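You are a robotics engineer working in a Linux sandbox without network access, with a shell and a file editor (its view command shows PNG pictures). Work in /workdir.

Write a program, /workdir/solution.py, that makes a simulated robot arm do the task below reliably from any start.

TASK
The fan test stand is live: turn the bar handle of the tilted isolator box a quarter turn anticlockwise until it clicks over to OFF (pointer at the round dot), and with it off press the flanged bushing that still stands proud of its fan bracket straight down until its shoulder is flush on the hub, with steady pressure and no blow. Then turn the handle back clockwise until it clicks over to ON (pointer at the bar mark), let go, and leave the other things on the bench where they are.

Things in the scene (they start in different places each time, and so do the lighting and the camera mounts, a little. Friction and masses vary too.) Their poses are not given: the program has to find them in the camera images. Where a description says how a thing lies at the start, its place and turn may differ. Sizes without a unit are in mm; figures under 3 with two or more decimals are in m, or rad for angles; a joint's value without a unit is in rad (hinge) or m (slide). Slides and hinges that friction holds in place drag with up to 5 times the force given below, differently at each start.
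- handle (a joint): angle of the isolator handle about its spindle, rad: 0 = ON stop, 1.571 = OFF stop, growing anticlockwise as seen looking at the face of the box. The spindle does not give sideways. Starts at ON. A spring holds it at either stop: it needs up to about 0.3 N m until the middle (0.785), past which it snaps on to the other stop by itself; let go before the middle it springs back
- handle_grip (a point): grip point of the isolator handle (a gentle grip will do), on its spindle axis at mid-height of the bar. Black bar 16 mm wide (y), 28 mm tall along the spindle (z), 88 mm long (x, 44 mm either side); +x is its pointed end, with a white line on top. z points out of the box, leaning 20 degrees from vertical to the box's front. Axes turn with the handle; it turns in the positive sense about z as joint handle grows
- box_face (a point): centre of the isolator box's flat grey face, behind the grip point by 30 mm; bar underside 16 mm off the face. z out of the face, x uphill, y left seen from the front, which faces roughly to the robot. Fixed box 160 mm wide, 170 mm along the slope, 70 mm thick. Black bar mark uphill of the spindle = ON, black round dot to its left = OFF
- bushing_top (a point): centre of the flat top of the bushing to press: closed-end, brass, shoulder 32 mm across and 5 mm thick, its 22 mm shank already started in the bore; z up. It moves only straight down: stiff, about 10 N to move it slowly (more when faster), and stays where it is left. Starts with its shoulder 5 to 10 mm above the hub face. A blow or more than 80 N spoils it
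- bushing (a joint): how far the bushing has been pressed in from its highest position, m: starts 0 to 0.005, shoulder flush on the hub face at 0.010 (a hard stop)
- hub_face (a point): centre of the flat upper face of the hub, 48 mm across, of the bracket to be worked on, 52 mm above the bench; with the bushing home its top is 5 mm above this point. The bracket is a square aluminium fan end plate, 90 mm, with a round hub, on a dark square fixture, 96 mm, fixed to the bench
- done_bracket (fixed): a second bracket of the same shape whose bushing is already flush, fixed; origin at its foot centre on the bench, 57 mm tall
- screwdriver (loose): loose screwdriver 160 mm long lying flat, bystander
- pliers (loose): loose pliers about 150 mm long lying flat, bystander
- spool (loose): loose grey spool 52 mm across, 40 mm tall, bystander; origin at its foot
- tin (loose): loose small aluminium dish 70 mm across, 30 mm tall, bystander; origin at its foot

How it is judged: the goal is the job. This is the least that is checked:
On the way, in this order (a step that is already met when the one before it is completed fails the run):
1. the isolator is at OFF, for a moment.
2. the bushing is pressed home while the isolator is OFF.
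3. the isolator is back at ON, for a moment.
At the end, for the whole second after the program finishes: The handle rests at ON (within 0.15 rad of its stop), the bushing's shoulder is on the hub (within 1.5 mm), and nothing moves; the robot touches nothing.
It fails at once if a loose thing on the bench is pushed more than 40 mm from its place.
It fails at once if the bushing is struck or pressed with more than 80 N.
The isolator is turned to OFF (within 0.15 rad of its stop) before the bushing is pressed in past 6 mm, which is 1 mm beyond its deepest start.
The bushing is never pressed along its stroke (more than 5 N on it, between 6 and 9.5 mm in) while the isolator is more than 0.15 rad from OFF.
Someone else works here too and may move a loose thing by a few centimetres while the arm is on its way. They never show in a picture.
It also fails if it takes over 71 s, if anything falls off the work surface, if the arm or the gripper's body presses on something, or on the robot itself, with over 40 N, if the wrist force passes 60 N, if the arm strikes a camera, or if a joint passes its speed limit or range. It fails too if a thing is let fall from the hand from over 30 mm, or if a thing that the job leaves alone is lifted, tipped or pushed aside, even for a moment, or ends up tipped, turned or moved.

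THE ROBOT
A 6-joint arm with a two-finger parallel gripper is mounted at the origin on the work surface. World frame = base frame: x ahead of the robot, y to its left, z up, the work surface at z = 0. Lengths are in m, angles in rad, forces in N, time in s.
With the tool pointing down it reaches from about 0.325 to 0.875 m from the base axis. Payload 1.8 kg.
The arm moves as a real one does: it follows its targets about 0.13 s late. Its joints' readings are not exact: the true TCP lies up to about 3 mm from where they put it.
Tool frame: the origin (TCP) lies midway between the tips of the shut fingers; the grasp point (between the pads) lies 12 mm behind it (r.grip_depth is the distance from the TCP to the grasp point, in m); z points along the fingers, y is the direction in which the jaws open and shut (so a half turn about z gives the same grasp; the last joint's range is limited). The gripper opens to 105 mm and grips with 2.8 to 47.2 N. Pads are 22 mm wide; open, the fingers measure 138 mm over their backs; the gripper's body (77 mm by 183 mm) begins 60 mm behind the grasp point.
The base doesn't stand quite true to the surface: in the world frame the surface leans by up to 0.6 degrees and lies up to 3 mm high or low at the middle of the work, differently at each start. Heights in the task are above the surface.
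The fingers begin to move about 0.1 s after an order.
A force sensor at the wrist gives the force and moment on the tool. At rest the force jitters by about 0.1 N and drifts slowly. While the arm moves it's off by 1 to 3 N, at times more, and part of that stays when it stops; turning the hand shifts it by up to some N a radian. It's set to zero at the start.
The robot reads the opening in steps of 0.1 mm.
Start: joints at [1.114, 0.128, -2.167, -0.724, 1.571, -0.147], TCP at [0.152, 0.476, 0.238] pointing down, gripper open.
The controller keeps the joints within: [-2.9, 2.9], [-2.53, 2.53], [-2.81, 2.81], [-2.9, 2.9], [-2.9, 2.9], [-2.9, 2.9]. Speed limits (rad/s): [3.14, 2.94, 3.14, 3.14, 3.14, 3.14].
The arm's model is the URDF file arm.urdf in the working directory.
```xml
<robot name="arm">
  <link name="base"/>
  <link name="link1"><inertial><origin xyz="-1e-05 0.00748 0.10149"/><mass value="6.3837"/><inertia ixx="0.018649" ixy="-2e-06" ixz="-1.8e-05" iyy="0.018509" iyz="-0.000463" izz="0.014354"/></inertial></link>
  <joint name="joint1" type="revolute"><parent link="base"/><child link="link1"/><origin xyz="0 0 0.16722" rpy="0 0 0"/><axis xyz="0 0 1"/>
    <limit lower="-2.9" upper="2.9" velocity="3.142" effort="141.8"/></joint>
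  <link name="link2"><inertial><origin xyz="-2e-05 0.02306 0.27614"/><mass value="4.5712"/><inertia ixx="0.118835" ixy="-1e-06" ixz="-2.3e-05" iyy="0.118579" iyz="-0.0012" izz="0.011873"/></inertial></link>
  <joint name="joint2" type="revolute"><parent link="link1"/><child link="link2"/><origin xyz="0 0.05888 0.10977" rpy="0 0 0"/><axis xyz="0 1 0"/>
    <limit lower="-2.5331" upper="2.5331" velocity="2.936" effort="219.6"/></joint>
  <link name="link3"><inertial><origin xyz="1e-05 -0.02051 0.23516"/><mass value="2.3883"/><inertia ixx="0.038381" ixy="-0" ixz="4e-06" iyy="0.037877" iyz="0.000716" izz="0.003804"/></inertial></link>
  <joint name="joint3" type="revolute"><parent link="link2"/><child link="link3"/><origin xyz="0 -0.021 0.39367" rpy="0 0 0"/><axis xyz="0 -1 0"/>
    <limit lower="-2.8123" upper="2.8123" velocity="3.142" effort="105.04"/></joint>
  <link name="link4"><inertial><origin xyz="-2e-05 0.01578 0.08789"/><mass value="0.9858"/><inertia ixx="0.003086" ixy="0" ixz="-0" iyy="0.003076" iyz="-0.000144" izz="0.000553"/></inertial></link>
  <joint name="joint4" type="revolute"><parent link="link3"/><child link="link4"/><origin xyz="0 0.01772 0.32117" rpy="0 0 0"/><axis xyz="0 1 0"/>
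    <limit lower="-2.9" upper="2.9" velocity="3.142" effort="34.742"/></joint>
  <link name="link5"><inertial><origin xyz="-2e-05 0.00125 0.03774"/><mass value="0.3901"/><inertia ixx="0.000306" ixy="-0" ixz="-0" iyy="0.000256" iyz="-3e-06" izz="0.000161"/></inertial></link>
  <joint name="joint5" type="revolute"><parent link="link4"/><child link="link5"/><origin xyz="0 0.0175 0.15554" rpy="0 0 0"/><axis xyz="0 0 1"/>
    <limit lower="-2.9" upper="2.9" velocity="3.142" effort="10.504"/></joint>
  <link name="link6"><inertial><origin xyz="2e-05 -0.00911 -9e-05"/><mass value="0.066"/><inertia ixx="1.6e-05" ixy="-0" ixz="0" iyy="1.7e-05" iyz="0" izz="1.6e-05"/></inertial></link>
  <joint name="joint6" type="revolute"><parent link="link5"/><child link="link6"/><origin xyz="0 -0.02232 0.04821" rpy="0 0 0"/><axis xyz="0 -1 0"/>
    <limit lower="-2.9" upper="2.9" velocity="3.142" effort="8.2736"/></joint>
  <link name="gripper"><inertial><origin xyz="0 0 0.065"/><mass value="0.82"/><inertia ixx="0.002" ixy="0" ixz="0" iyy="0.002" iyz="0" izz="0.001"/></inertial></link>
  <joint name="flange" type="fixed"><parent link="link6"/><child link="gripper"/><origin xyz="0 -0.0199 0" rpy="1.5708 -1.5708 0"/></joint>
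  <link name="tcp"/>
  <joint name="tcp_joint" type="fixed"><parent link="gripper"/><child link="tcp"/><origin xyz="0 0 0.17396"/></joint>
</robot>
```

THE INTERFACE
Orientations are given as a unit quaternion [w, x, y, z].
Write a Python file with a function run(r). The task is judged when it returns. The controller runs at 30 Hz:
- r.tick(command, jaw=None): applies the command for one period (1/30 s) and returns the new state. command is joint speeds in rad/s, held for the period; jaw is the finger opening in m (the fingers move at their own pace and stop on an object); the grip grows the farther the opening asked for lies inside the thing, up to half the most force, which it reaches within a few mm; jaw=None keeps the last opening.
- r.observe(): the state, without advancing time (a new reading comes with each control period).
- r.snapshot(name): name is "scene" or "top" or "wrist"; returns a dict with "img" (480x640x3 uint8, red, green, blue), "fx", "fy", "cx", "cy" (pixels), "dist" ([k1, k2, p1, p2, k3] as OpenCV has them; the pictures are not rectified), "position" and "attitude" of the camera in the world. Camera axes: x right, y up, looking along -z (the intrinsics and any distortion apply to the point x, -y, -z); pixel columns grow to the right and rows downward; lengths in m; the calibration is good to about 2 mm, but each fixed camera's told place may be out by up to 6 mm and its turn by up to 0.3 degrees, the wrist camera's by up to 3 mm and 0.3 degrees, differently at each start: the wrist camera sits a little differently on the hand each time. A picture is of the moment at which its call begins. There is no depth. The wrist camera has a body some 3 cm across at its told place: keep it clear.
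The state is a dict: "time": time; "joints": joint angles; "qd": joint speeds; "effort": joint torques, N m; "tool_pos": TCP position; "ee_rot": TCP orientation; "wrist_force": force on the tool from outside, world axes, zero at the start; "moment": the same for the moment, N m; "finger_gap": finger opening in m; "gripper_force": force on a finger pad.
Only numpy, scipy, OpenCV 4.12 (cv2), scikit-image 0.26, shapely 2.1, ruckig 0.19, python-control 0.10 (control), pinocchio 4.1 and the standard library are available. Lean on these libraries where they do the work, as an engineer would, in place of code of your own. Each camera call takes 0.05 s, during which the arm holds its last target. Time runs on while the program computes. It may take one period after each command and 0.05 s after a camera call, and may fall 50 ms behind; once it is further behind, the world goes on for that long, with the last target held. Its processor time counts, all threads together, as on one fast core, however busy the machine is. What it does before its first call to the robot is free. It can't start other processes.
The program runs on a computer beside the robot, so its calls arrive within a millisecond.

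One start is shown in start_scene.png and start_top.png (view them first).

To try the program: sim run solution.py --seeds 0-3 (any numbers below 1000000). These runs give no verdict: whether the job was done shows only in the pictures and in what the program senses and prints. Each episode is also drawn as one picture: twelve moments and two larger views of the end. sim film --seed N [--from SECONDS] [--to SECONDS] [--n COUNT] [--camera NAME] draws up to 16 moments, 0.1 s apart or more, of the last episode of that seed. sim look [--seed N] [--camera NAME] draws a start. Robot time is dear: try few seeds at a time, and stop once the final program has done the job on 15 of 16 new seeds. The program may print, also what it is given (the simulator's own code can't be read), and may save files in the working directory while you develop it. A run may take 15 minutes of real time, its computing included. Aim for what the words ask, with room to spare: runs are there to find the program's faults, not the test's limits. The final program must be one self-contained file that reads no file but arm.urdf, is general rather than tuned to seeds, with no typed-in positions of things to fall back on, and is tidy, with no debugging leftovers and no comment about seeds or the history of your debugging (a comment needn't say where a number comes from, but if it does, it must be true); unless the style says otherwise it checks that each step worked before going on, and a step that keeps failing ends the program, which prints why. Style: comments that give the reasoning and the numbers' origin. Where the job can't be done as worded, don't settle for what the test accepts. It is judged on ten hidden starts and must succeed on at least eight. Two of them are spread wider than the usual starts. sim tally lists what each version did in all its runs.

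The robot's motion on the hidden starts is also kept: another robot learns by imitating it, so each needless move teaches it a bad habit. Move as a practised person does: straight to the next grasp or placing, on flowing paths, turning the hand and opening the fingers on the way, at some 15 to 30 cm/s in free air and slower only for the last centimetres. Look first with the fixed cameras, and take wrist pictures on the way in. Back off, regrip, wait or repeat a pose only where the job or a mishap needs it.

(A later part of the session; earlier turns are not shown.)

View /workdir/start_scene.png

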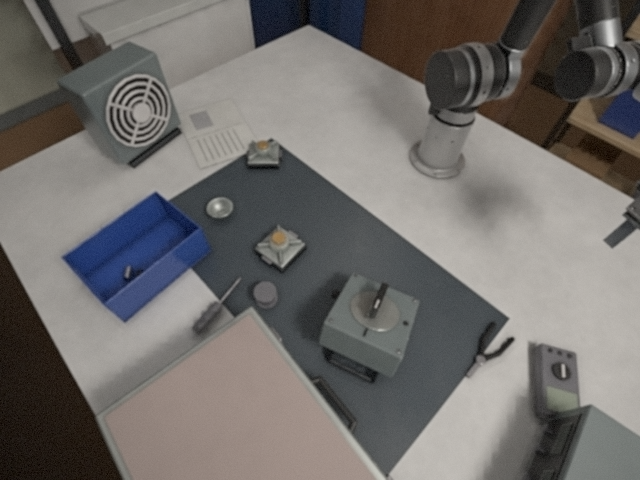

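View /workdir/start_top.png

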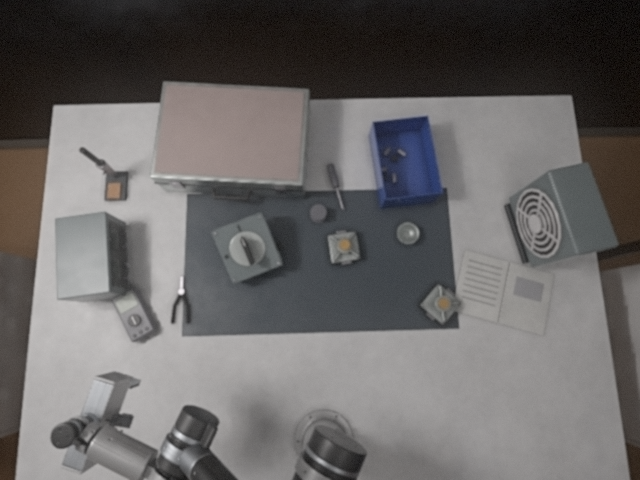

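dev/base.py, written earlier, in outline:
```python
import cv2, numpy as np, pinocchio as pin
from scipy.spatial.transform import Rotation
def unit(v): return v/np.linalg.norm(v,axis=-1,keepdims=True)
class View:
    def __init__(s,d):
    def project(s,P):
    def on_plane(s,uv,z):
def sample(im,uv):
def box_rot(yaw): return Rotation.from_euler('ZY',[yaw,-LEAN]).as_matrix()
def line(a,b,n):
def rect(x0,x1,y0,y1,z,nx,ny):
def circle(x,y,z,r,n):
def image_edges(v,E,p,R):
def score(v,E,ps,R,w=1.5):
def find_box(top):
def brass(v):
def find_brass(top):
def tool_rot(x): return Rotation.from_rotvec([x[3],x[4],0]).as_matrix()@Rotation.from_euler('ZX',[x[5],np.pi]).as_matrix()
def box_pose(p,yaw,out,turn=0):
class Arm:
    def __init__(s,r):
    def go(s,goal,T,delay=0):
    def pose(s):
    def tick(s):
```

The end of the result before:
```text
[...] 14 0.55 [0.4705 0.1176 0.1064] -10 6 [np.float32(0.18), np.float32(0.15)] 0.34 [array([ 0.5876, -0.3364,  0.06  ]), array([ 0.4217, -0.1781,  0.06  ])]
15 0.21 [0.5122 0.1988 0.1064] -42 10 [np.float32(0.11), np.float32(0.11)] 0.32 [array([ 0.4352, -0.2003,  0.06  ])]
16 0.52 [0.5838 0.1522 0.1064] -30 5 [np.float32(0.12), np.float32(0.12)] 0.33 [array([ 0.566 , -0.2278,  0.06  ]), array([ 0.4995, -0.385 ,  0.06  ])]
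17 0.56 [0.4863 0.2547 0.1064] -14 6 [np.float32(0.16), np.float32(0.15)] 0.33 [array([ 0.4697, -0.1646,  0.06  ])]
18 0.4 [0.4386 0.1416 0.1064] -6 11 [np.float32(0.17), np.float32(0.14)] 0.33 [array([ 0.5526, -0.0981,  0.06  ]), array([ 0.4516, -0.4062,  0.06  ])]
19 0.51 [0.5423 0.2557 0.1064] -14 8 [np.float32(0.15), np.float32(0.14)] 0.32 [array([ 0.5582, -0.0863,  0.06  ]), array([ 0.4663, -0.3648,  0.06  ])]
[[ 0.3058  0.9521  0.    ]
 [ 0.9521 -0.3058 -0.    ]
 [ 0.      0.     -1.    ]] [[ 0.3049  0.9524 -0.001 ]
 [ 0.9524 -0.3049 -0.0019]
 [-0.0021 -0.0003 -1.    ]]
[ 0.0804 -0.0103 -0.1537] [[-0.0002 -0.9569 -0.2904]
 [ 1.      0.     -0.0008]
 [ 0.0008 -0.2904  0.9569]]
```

```bash
cd /workdir/dev; cat > col_tail.py <<'E'
import pickle
def run(r):
    a=Arm(r); D={'top':r.snapshot('top'),'scene':r.snapshot('scene'),'w':[]}; top=View(D['top'])
    sc,p,yaw,_=find_box(top)[0]; bs=sorted(find_brass(top),key=lambda b:-b[1])
    assert sc>.4
    def snap(tag): D['w'].append((tag,r.snapshot('wrist'),r.observe()))
    snap('start'); a.jaw=.06
    a.go(box_pose(p,yaw,.14),2.0); a.wait(1.4); snap('box'); a.wait(.3); snap('box'); a.wait(.8); snap('box')
    a.go(box_pose(p,yaw,.08),.8); a.wait(1.2); snap('box')
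    a.go(box_pose(p,yaw,.10,np.pi/2),1.4); a.wait(1.6); snap('boxoff'); a.jaw=0
    for b in bs:
        a.go(np.r_[b[:2],.2,0,0,yaw+np.pi/2],1.6); a.wait(.7); snap('br'); a.wait(.4); snap('br');a.wait(.8); snap('br')
        a.go(np.r_[b[:2],.12,0,0,np.pi/2],.9); a.wait(1.2); snap('br')
        a.go(np.r_[b[:2],.2,0,0,yaw+np.pi/2],.7); a.wait(.6)
    D['log']=a.log; D['p']=p; D['yaw']=yaw; D['bs']=bs
    pickle.dump(D,open('/workdir/dev/data/col_%d.pkl'%round(p[1]*1000),'wb'))
E
cat base.py col_tail.py > col.py; cd ..; sim run dev/col.py --seeds 0;sim run dev/col.py --seeds 5; ls dev/data/col*; cd dev; cat > mw.py <<'E'
import pickle,cv2,numpy as np,sys
D=pickle.load(open(sys.argv[1],'rb'));ims=[w[1]['img'][:,:,::-1] for w in D['w'][1:]];ims+=[ims[0]*0]*(-len(ims)%3)
cv2.imwrite(sys.argv[2],np.vstack([np.hstack(ims[j:j+3]) for j in range(0,len(ims),3)]))
E
python mw.py data/col_205.pkl a.png;python mw.py data/col_179.pkl b.png
```

View /workdir/dev/a.png

View /workdir/dev/b.png

```text
seed 0: ran (14.92 s, 0.12 s of it while the program computed)
  peaks (forces smoothed over 0.04 s; joint_speed as a share of its limit): {'wrist_N': 1.7, 'joint_speed': 0.65}
seed 0 drawn, picture: /workdir/pics/film_21_0.png
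1 run
seed 5: ran (14.92 s, 0.12 s of it while the program computed)
  peaks (forces smoothed over 0.04 s; joint_speed as a share of its limit): {'wrist_N': 1.65, 'joint_speed': 0.65}
seed 5 drawn, picture: /workdir/pics/film_22_5.png
1 run
dev/data/col_179.pkl
dev/data/col_205.pkl
```

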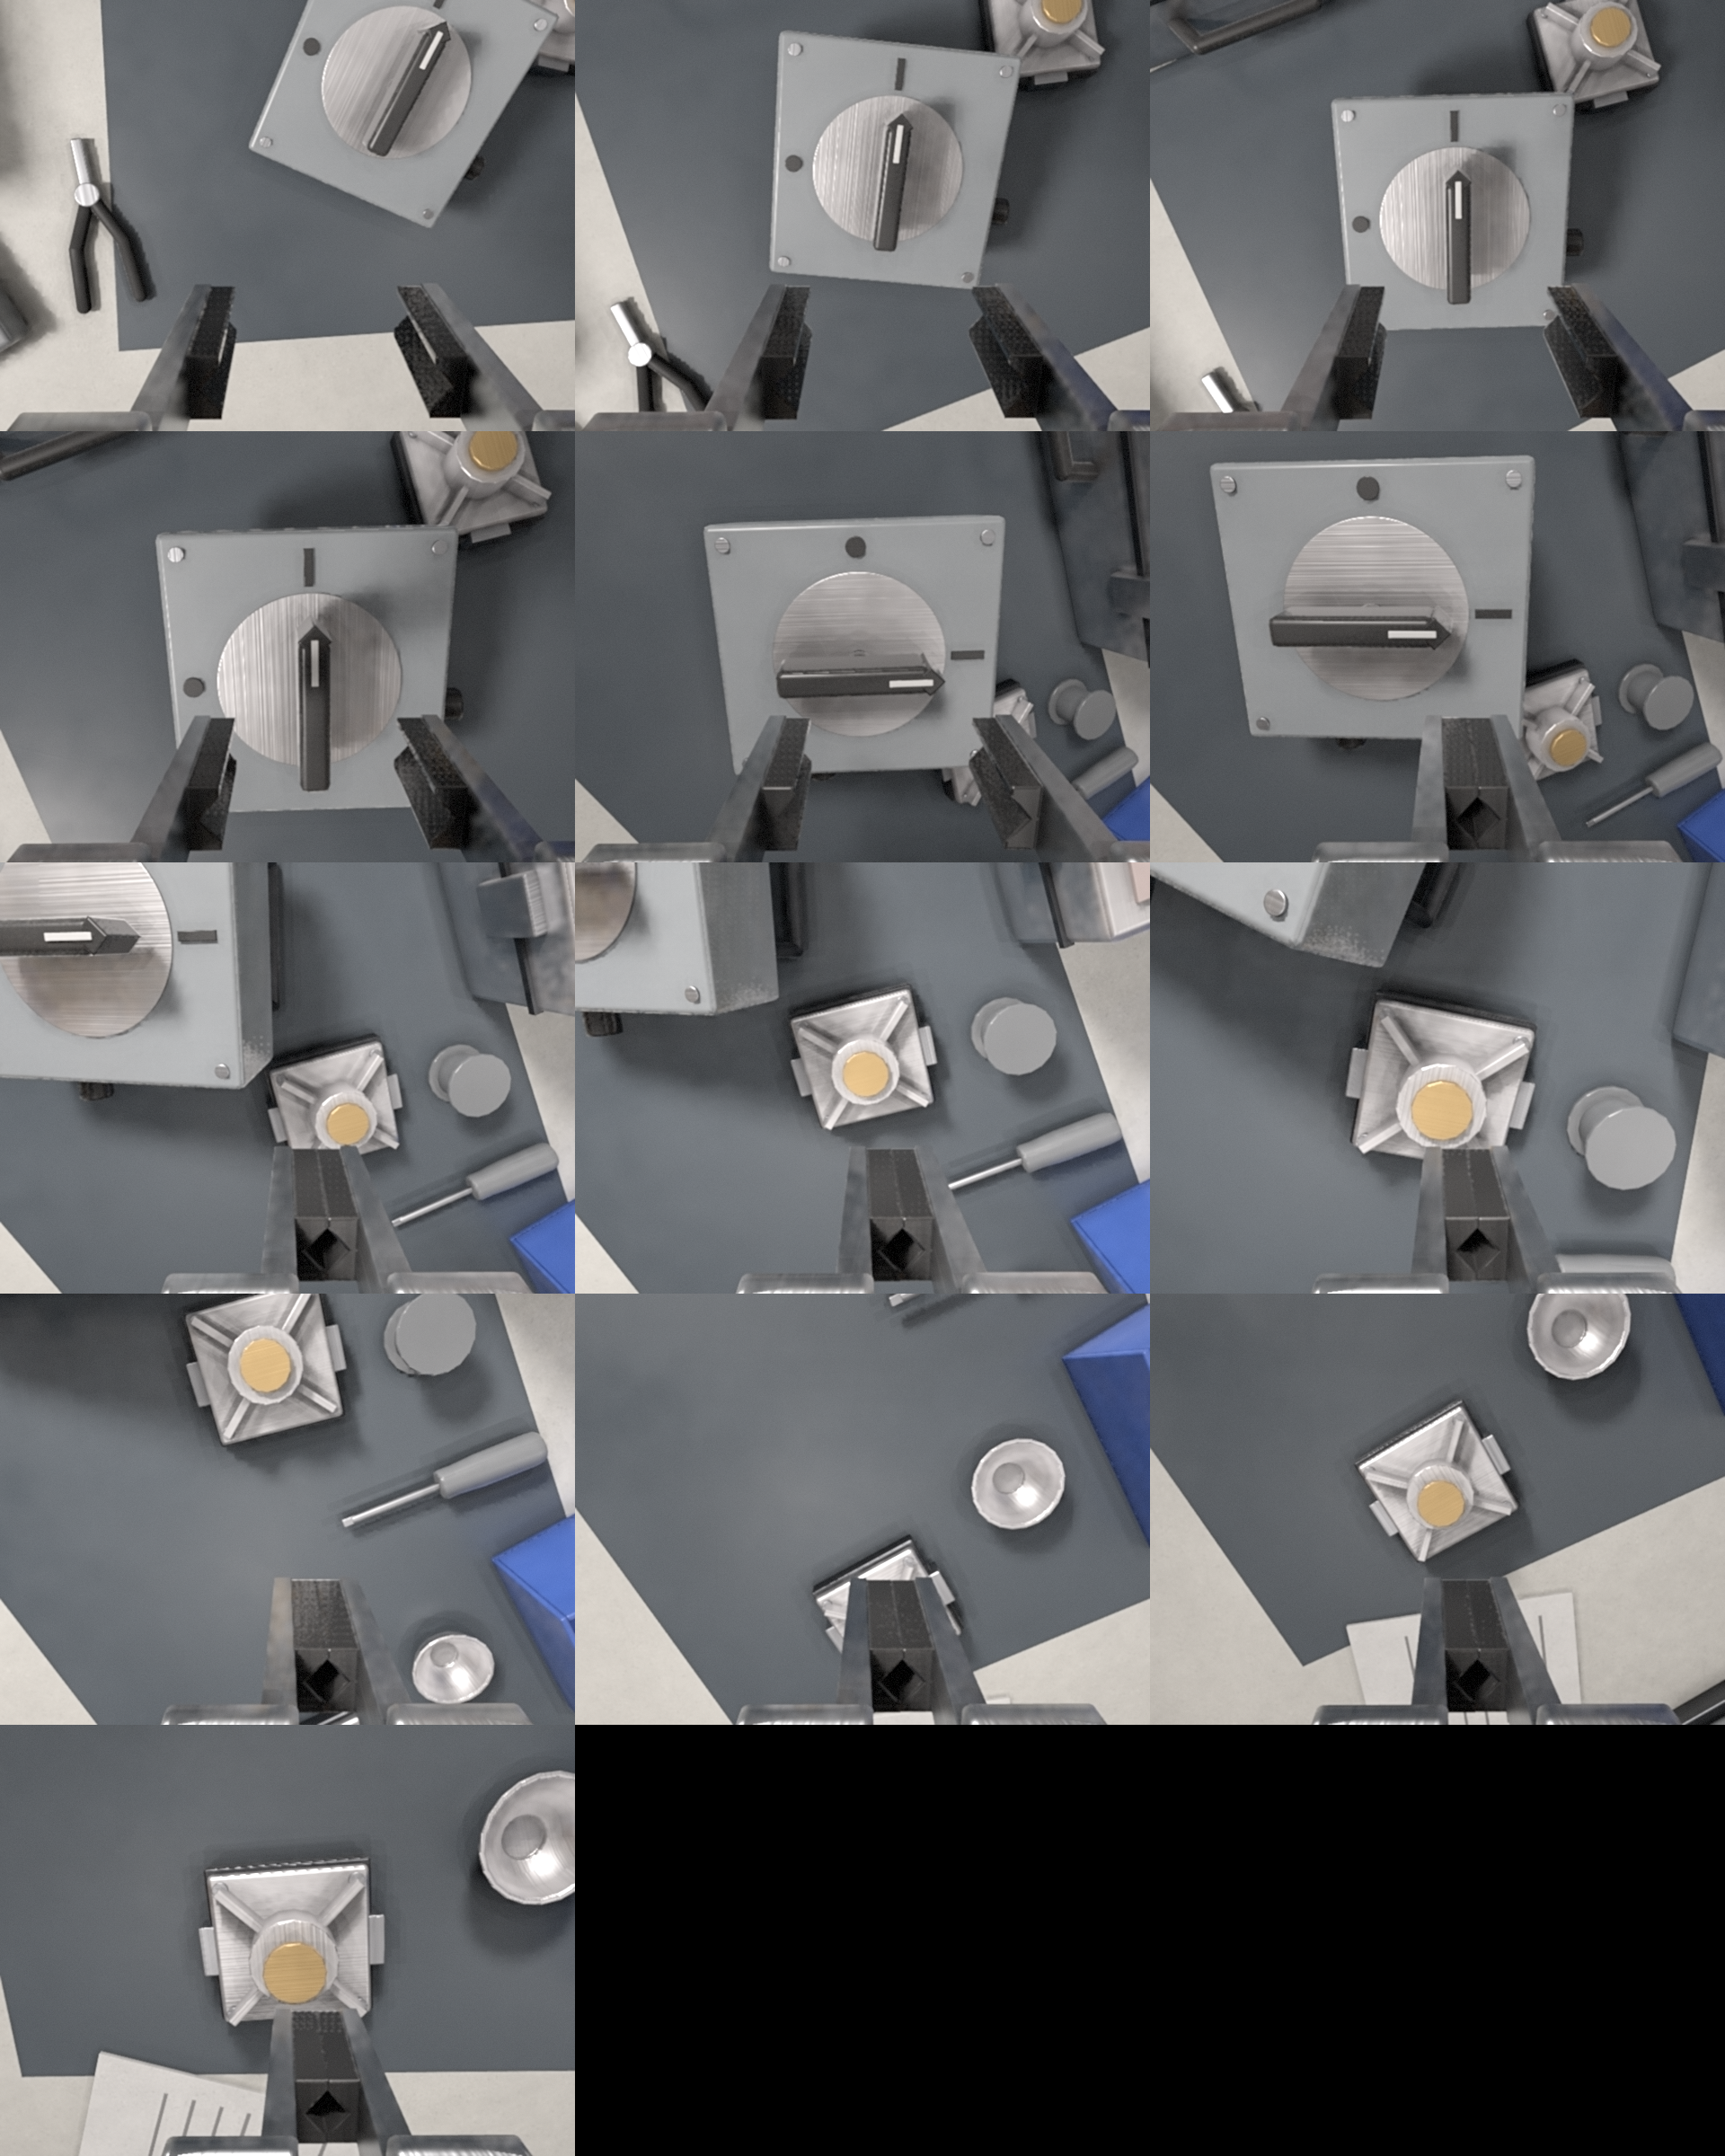

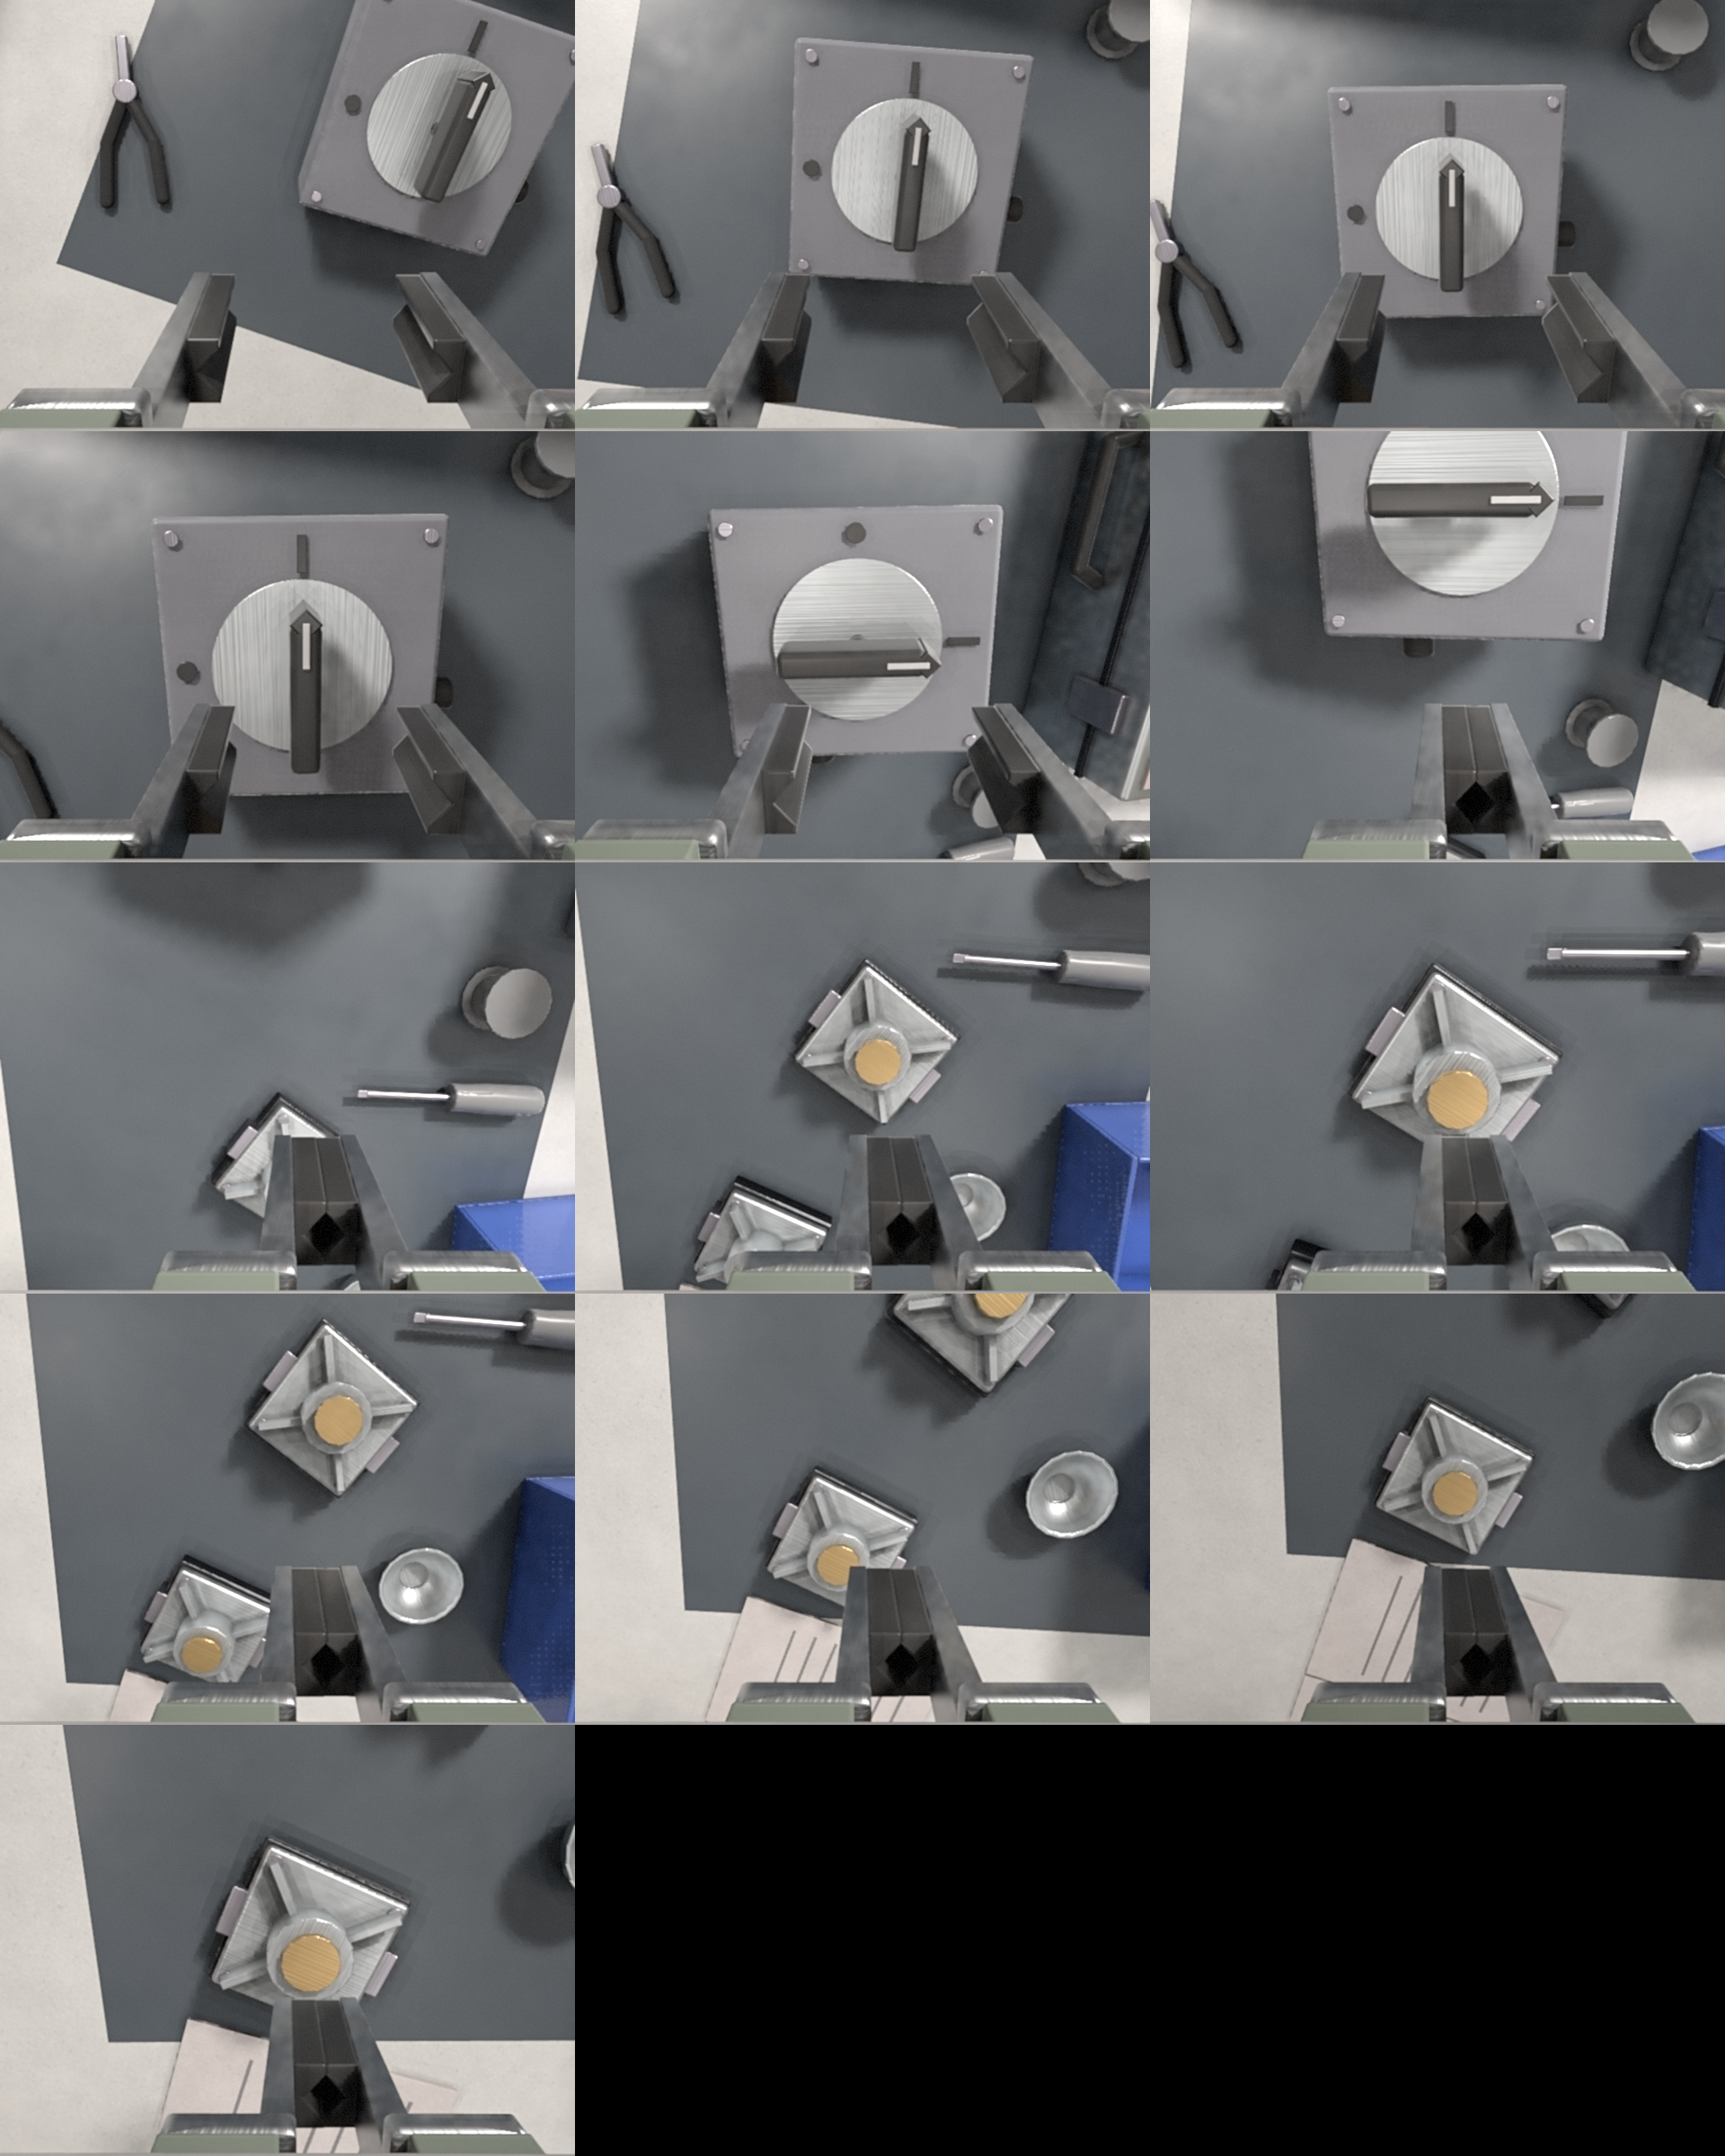

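```bash
cd /workdir/dev; cat > t3.py <<'E'
from base import *
import pickle
np.set_printoptions(precision=4,suppress=True,linewidth=200)
D=pickle.load(open('data/col_205.pkl','rb'))
for s,x,q in D['log'][::10]: print(round(s['time'],2),(s['tool_pos']-x[:3])*1e3,(s['joints']-q)*1e3,s['wrist_force'].round(2),s['moment'].round(3),s['finger_gap'])
def up(im,x0,y0,w,h,f): return cv2.resize(im[y0:y0+h,x0:x0+w,::-1],None,fx=f,fy=f,interpolation=cv2.INTER_CUBIC)
E=pickle.load(open('data/col_179.pkl','rb'))
cv2.imwrite('z.png',np.vstack([np.hstack([up(D['w'][9][1]['img'],220,130,220,220,4),up(D['w'][13][1]['img'],220,130,220,220,4)]),np.hstack([up(E['w'][9][1]['img'],220,100,220,220,4),up(E['w'][13][1]['img'],220,100,220,220,4)])]))
ims=[]
for i in range(20):
    im=pickle.load(open(f'data/s{i}.pkl','rb'))['wrist']['img']; ims.append(np.hstack([up(im,100,290,110,100,2),up(im,480,290,110,100,2)]))
cv2.imwrite('a.png',np.vstack([np.hstack(ims[j:j+4]) for j in range(0,20,4)]))
E
python t3.py
```

View /workdir/dev/z.png

View /workdir/dev/a.png

```text
0.3 [-0.0309  0.0015 -0.0132] [ 0.0431  0.1826  2.0093  4.0003  0.0357 -0.029 ] [-0.11  0.01 -0.07] [-0.002  0.011 -0.002] 0.105336
0.63 [-11.2862   9.4116  -0.2372] [ 24.3094  11.933   14.7281   4.3235  11.1409 -30.1665] [-0.62  0.9  -0.39] [0.038 0.03  0.006] 0.064512
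0.97 [-28.6675  23.046    0.4732] [ 63.7279  15.1194  27.0801  18.8646  29.2995 -84.5642] [-0.47 -0.68 -0.94] [ 0.024  0.021 -0.01 ] 0.059976
1.3 [-38.0781  31.3118   1.758 ] [  88.8185  -11.7141   21.3416   55.6656   34.1305 -109.8643] [ 1.01 -1.54 -0.42] [ 0.007  0.012 -0.015] 0.059976
1.63 [-31.3452  26.8179   6.4236] [ 71.4961 -47.0113   0.2951  68.212   20.3817 -93.8222] [ 3.84 -3.83  2.12] [-0.065  0.009 -0.057] 0.059976
2.02 [-17.913   10.2999   0.7674] [ 30.1802 -31.8576 -17.075   32.9511   6.5376 -44.2124] [ 3.49 -5.42  1.48] [-0.08   0.03  -0.093] 0.059976
2.4 [-1.2259  0.5541  0.8879] [ 1.7081 -4.0241 -1.8149  1.7411  0.467  -2.6122] [ 3.19 -5.6   0.93] [-0.096  0.085 -0.117] 0.059976
2.73 [0.2276 0.3781 1.1625] [ 0.4653 -1.5629  0.6225 -0.2943  0.0508  0.0544] [ 3.19 -5.65  1.16] [-0.082  0.072 -0.125] 0.059976
3.12 [-0.9412  1.3716  6.7118] [  3.3861 -17.6941   4.6712  18.9822  -0.7573   3.4516] [ 3.51 -5.77  1.26] [-0.078  0.089 -0.112] 0.059976
3.45 [ 0.3552  3.5944 21.3309] [  8.1949 -53.998   15.2111  56.7697  -5.8662  11.3827] [ 2.76 -5.64  2.4 ] [-0.079  0.077 -0.08 ] 0.059976
3.78 [2.5453 0.3368 1.5411] [-0.2383  0.5267  6.9212  3.5546 -2.3811  2.1935] [ 3.2  -6.16  1.12] [-0.092  0.074 -0.116] 0.059976
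4.12 [0.987  0.0733 0.4646] [-0.3397  0.8646  2.1231 -0.4608 -0.5369  0.4076] [ 3.22 -5.76  1.54] [-0.088  0.069 -0.092] 0.059976
4.5 [ 1.144  -0.2697 -1.5895] [-1.2702  6.8449  1.2185 -6.7098  0.0661 90.8577] [ 3.53 -5.52  1.28] [-0.061  0.066 -0.091] 0.059976
4.83 [ 3.3817 -1.3656 -1.7427] [ -5.0362  13.7844   0.8112 -21.9371   0.9369 240.137 ] [ 3.54 -3.76  0.72] [-0.024  0.085 -0.054] 0.059976
5.17 [ 3.8671 -3.3499 -1.3421] [ -9.1947  11.6594  -0.2517 -20.6898   1.8963 208.0846] [ 1.57 -2.7  -0.35] [ 0.07   0.147 -0.033] 0.059976
5.5 [ 3.4176 -4.3099  0.6015] [-10.7074   4.0693  -0.8433 -13.0631   2.275   42.0034] [ 0.52 -0.52 -0.51] [0.096 0.173 0.003] 0.059976
5.88 [ 0.4489 -0.748   0.2172] [-2.0923  0.3254 -0.9312 -3.324   1.2474  0.4001] [ 0.95 -0.3  -0.11] [0.107 0.173 0.002] 0.059976
6.22 [-10.8093  15.9673  -1.447 ] [ 44.1706   4.3725 -15.0261 -23.0738 -23.8539  29.9393] [ 0.03 -0.63 -0.28] [ 0.126  0.203 -0.007] 0.010962
6.6 [-11.4806  19.902    0.0914] [ 50.399   -0.8581 -31.4348 -49.5758 -28.4247  42.3117] [ 1.14 -2.02 -0.5 ] [-0.029  0.042 -0.02 ] 0.000504
6.93 [-15.2607  28.4576   5.9271] [ 60.2028 -27.042  -69.2734 -89.9176 -27.2739  52.8968] [ 0.6  -0.01  0.91] [0.021 0.04  0.005] 0.000504
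7.32 [-5.5895 11.2048  5.9836] [ 20.9909 -21.3932 -33.1887 -37.4284  -8.2635  17.819 ] [ 1.05 -0.19  0.01] [-0.001 -0.003  0.002] 0.000504
7.65 [0.1673 0.6521 2.1716] [ 1.3007 -3.7682 -0.7262 -1.0797 -0.5512  0.3045] [ 0.64 -0.02 -0.23] [ 0.005 -0.038 -0.016] 0.000504
8.03 [0.4748 0.1208 4.6513] [ 0.2948 -7.684   5.1046 10.8582 -0.0698 18.4153] [ 0.6  -0.02 -0.03] [ 0.015 -0.021 -0.015] 0.000504
8.37 [ 4.3323 -0.3393 25.7205] [  0.0868 -44.5157  29.5449  65.8231  -0.0289 110.3303] [-0.67 -1.03 -0.07] [ 0.011  0.005 -0.006] 0.000504
8.7 [ 3.1555 -0.277   7.615 ] [  0.0234 -12.2362  14.8757  27.0733  -0.047   37.0194] [-1.4  -0.31 -0.25] [0.018 0.064 0.011] 0.000504
9.03 [ 1.5452 -0.146   0.9386] [ 0.0027  0.4483  4.417   2.3633 -0.0462  0.2064] [-1.67 -0.22  0.3 ] [0.001 0.055 0.   ] 0.000504
9.42 [ -1.2067   0.1055 -24.9305] [   0.0097   52.3335  -16.3363  -64.0257   -0.0357 -109.1106] [-1.07 -0.16 -0.5 ] [0.004 0.012 0.009] 0.000504
9.75 [ -1.804    0.1787 -14.679 ] [  0.0506  24.138  -21.3493 -44.6308  -0.0569 -68.4956] [ 0.02 -0.64  0.6 ] [-0.008 -0.008 -0.016] 0.000504
10.08 [ 6.4841 18.6193 -1.2543] [32.2952 15.0514 19.4945  3.8535 -0.0033 31.5659] [ 0.8   1.43 -0.5 ] [ 0.088 -0.019 -0.009] 0.000504
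10.42 [15.0231 46.0449  0.8257] [83.8558 13.3821 27.1384 15.5479 -0.0112 82.2248] [0.48 0.9  0.56] [ 0.043 -0.029  0.002] 0.000504
10.8 [14.2889 47.1452  1.2805] [ 83.4858 -12.1057 -13.102    0.1652  -0.0587  83.3253] [-0.46 -1.84  0.23] [-0.01  -0.049  0.002] 0.000504
11.18 [ 4.753  19.5347  4.3938] [ 30.8413 -20.7536 -23.008  -10.6113  -0.0725  34.0852] [-0.17 -0.05 -1.02] [-0.042 -0.026  0.01 ] 0.000504
11.52 [-0.0492 -0.0109  1.3452] [-0.0515 -2.6828 -1.2161 -1.347  -0.0441  1.3551] [ 0.47 -0.08 -0.41] [-0.003 -0.018  0.006] 0.000504
11.9 [ 0.3889 -0.3597  3.1122] [-0.0176 -4.8386  3.1315  5.6302 -0.0596 10.6925] [ 0.96 -0.02 -0.26] [ 0.011 -0.03  -0.001] 0.000504
12.23 [ 3.3669 -2.8948 25.3553] [ -0.0438 -43.4316  30.0904  64.7332  -0.0344 107.014 ] [-0.19  0.33  0.85] [0.019 0.002 0.005] 0.000504
12.57 [ 2.5051 -2.165  10.0706] [ -0.0414 -17.6793  16.2479  33.2417  -0.0416  48.7801] [-1.29  1.57 -0.6 ] [0.015 0.029 0.003] 0.000504
12.9 [ 1.3244 -1.1699  1.0601] [-0.0415  0.4783  5.0633  2.8439 -0.0581  0.4378] [-1.35  0.34  0.05] [ 0.013  0.053 -0.005] 0.000504
13.28 [ -0.0072  -0.0431 -20.1157] [ -0.0425  45.1498 -11.6446 -55.9566  -0.0576 -92.2814] [-1.41 -0.32 -1.41] [-0.006  0.026  0.005] 0.000504
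13.62 [ -1.6292   1.3433 -18.8982] [ -0.0242  32.3915 -25.037  -54.8994  -0.062  -87.3234] [-0.47  0.51 -0.76] [ 0.007 -0.016 -0.014] 0.000504
```

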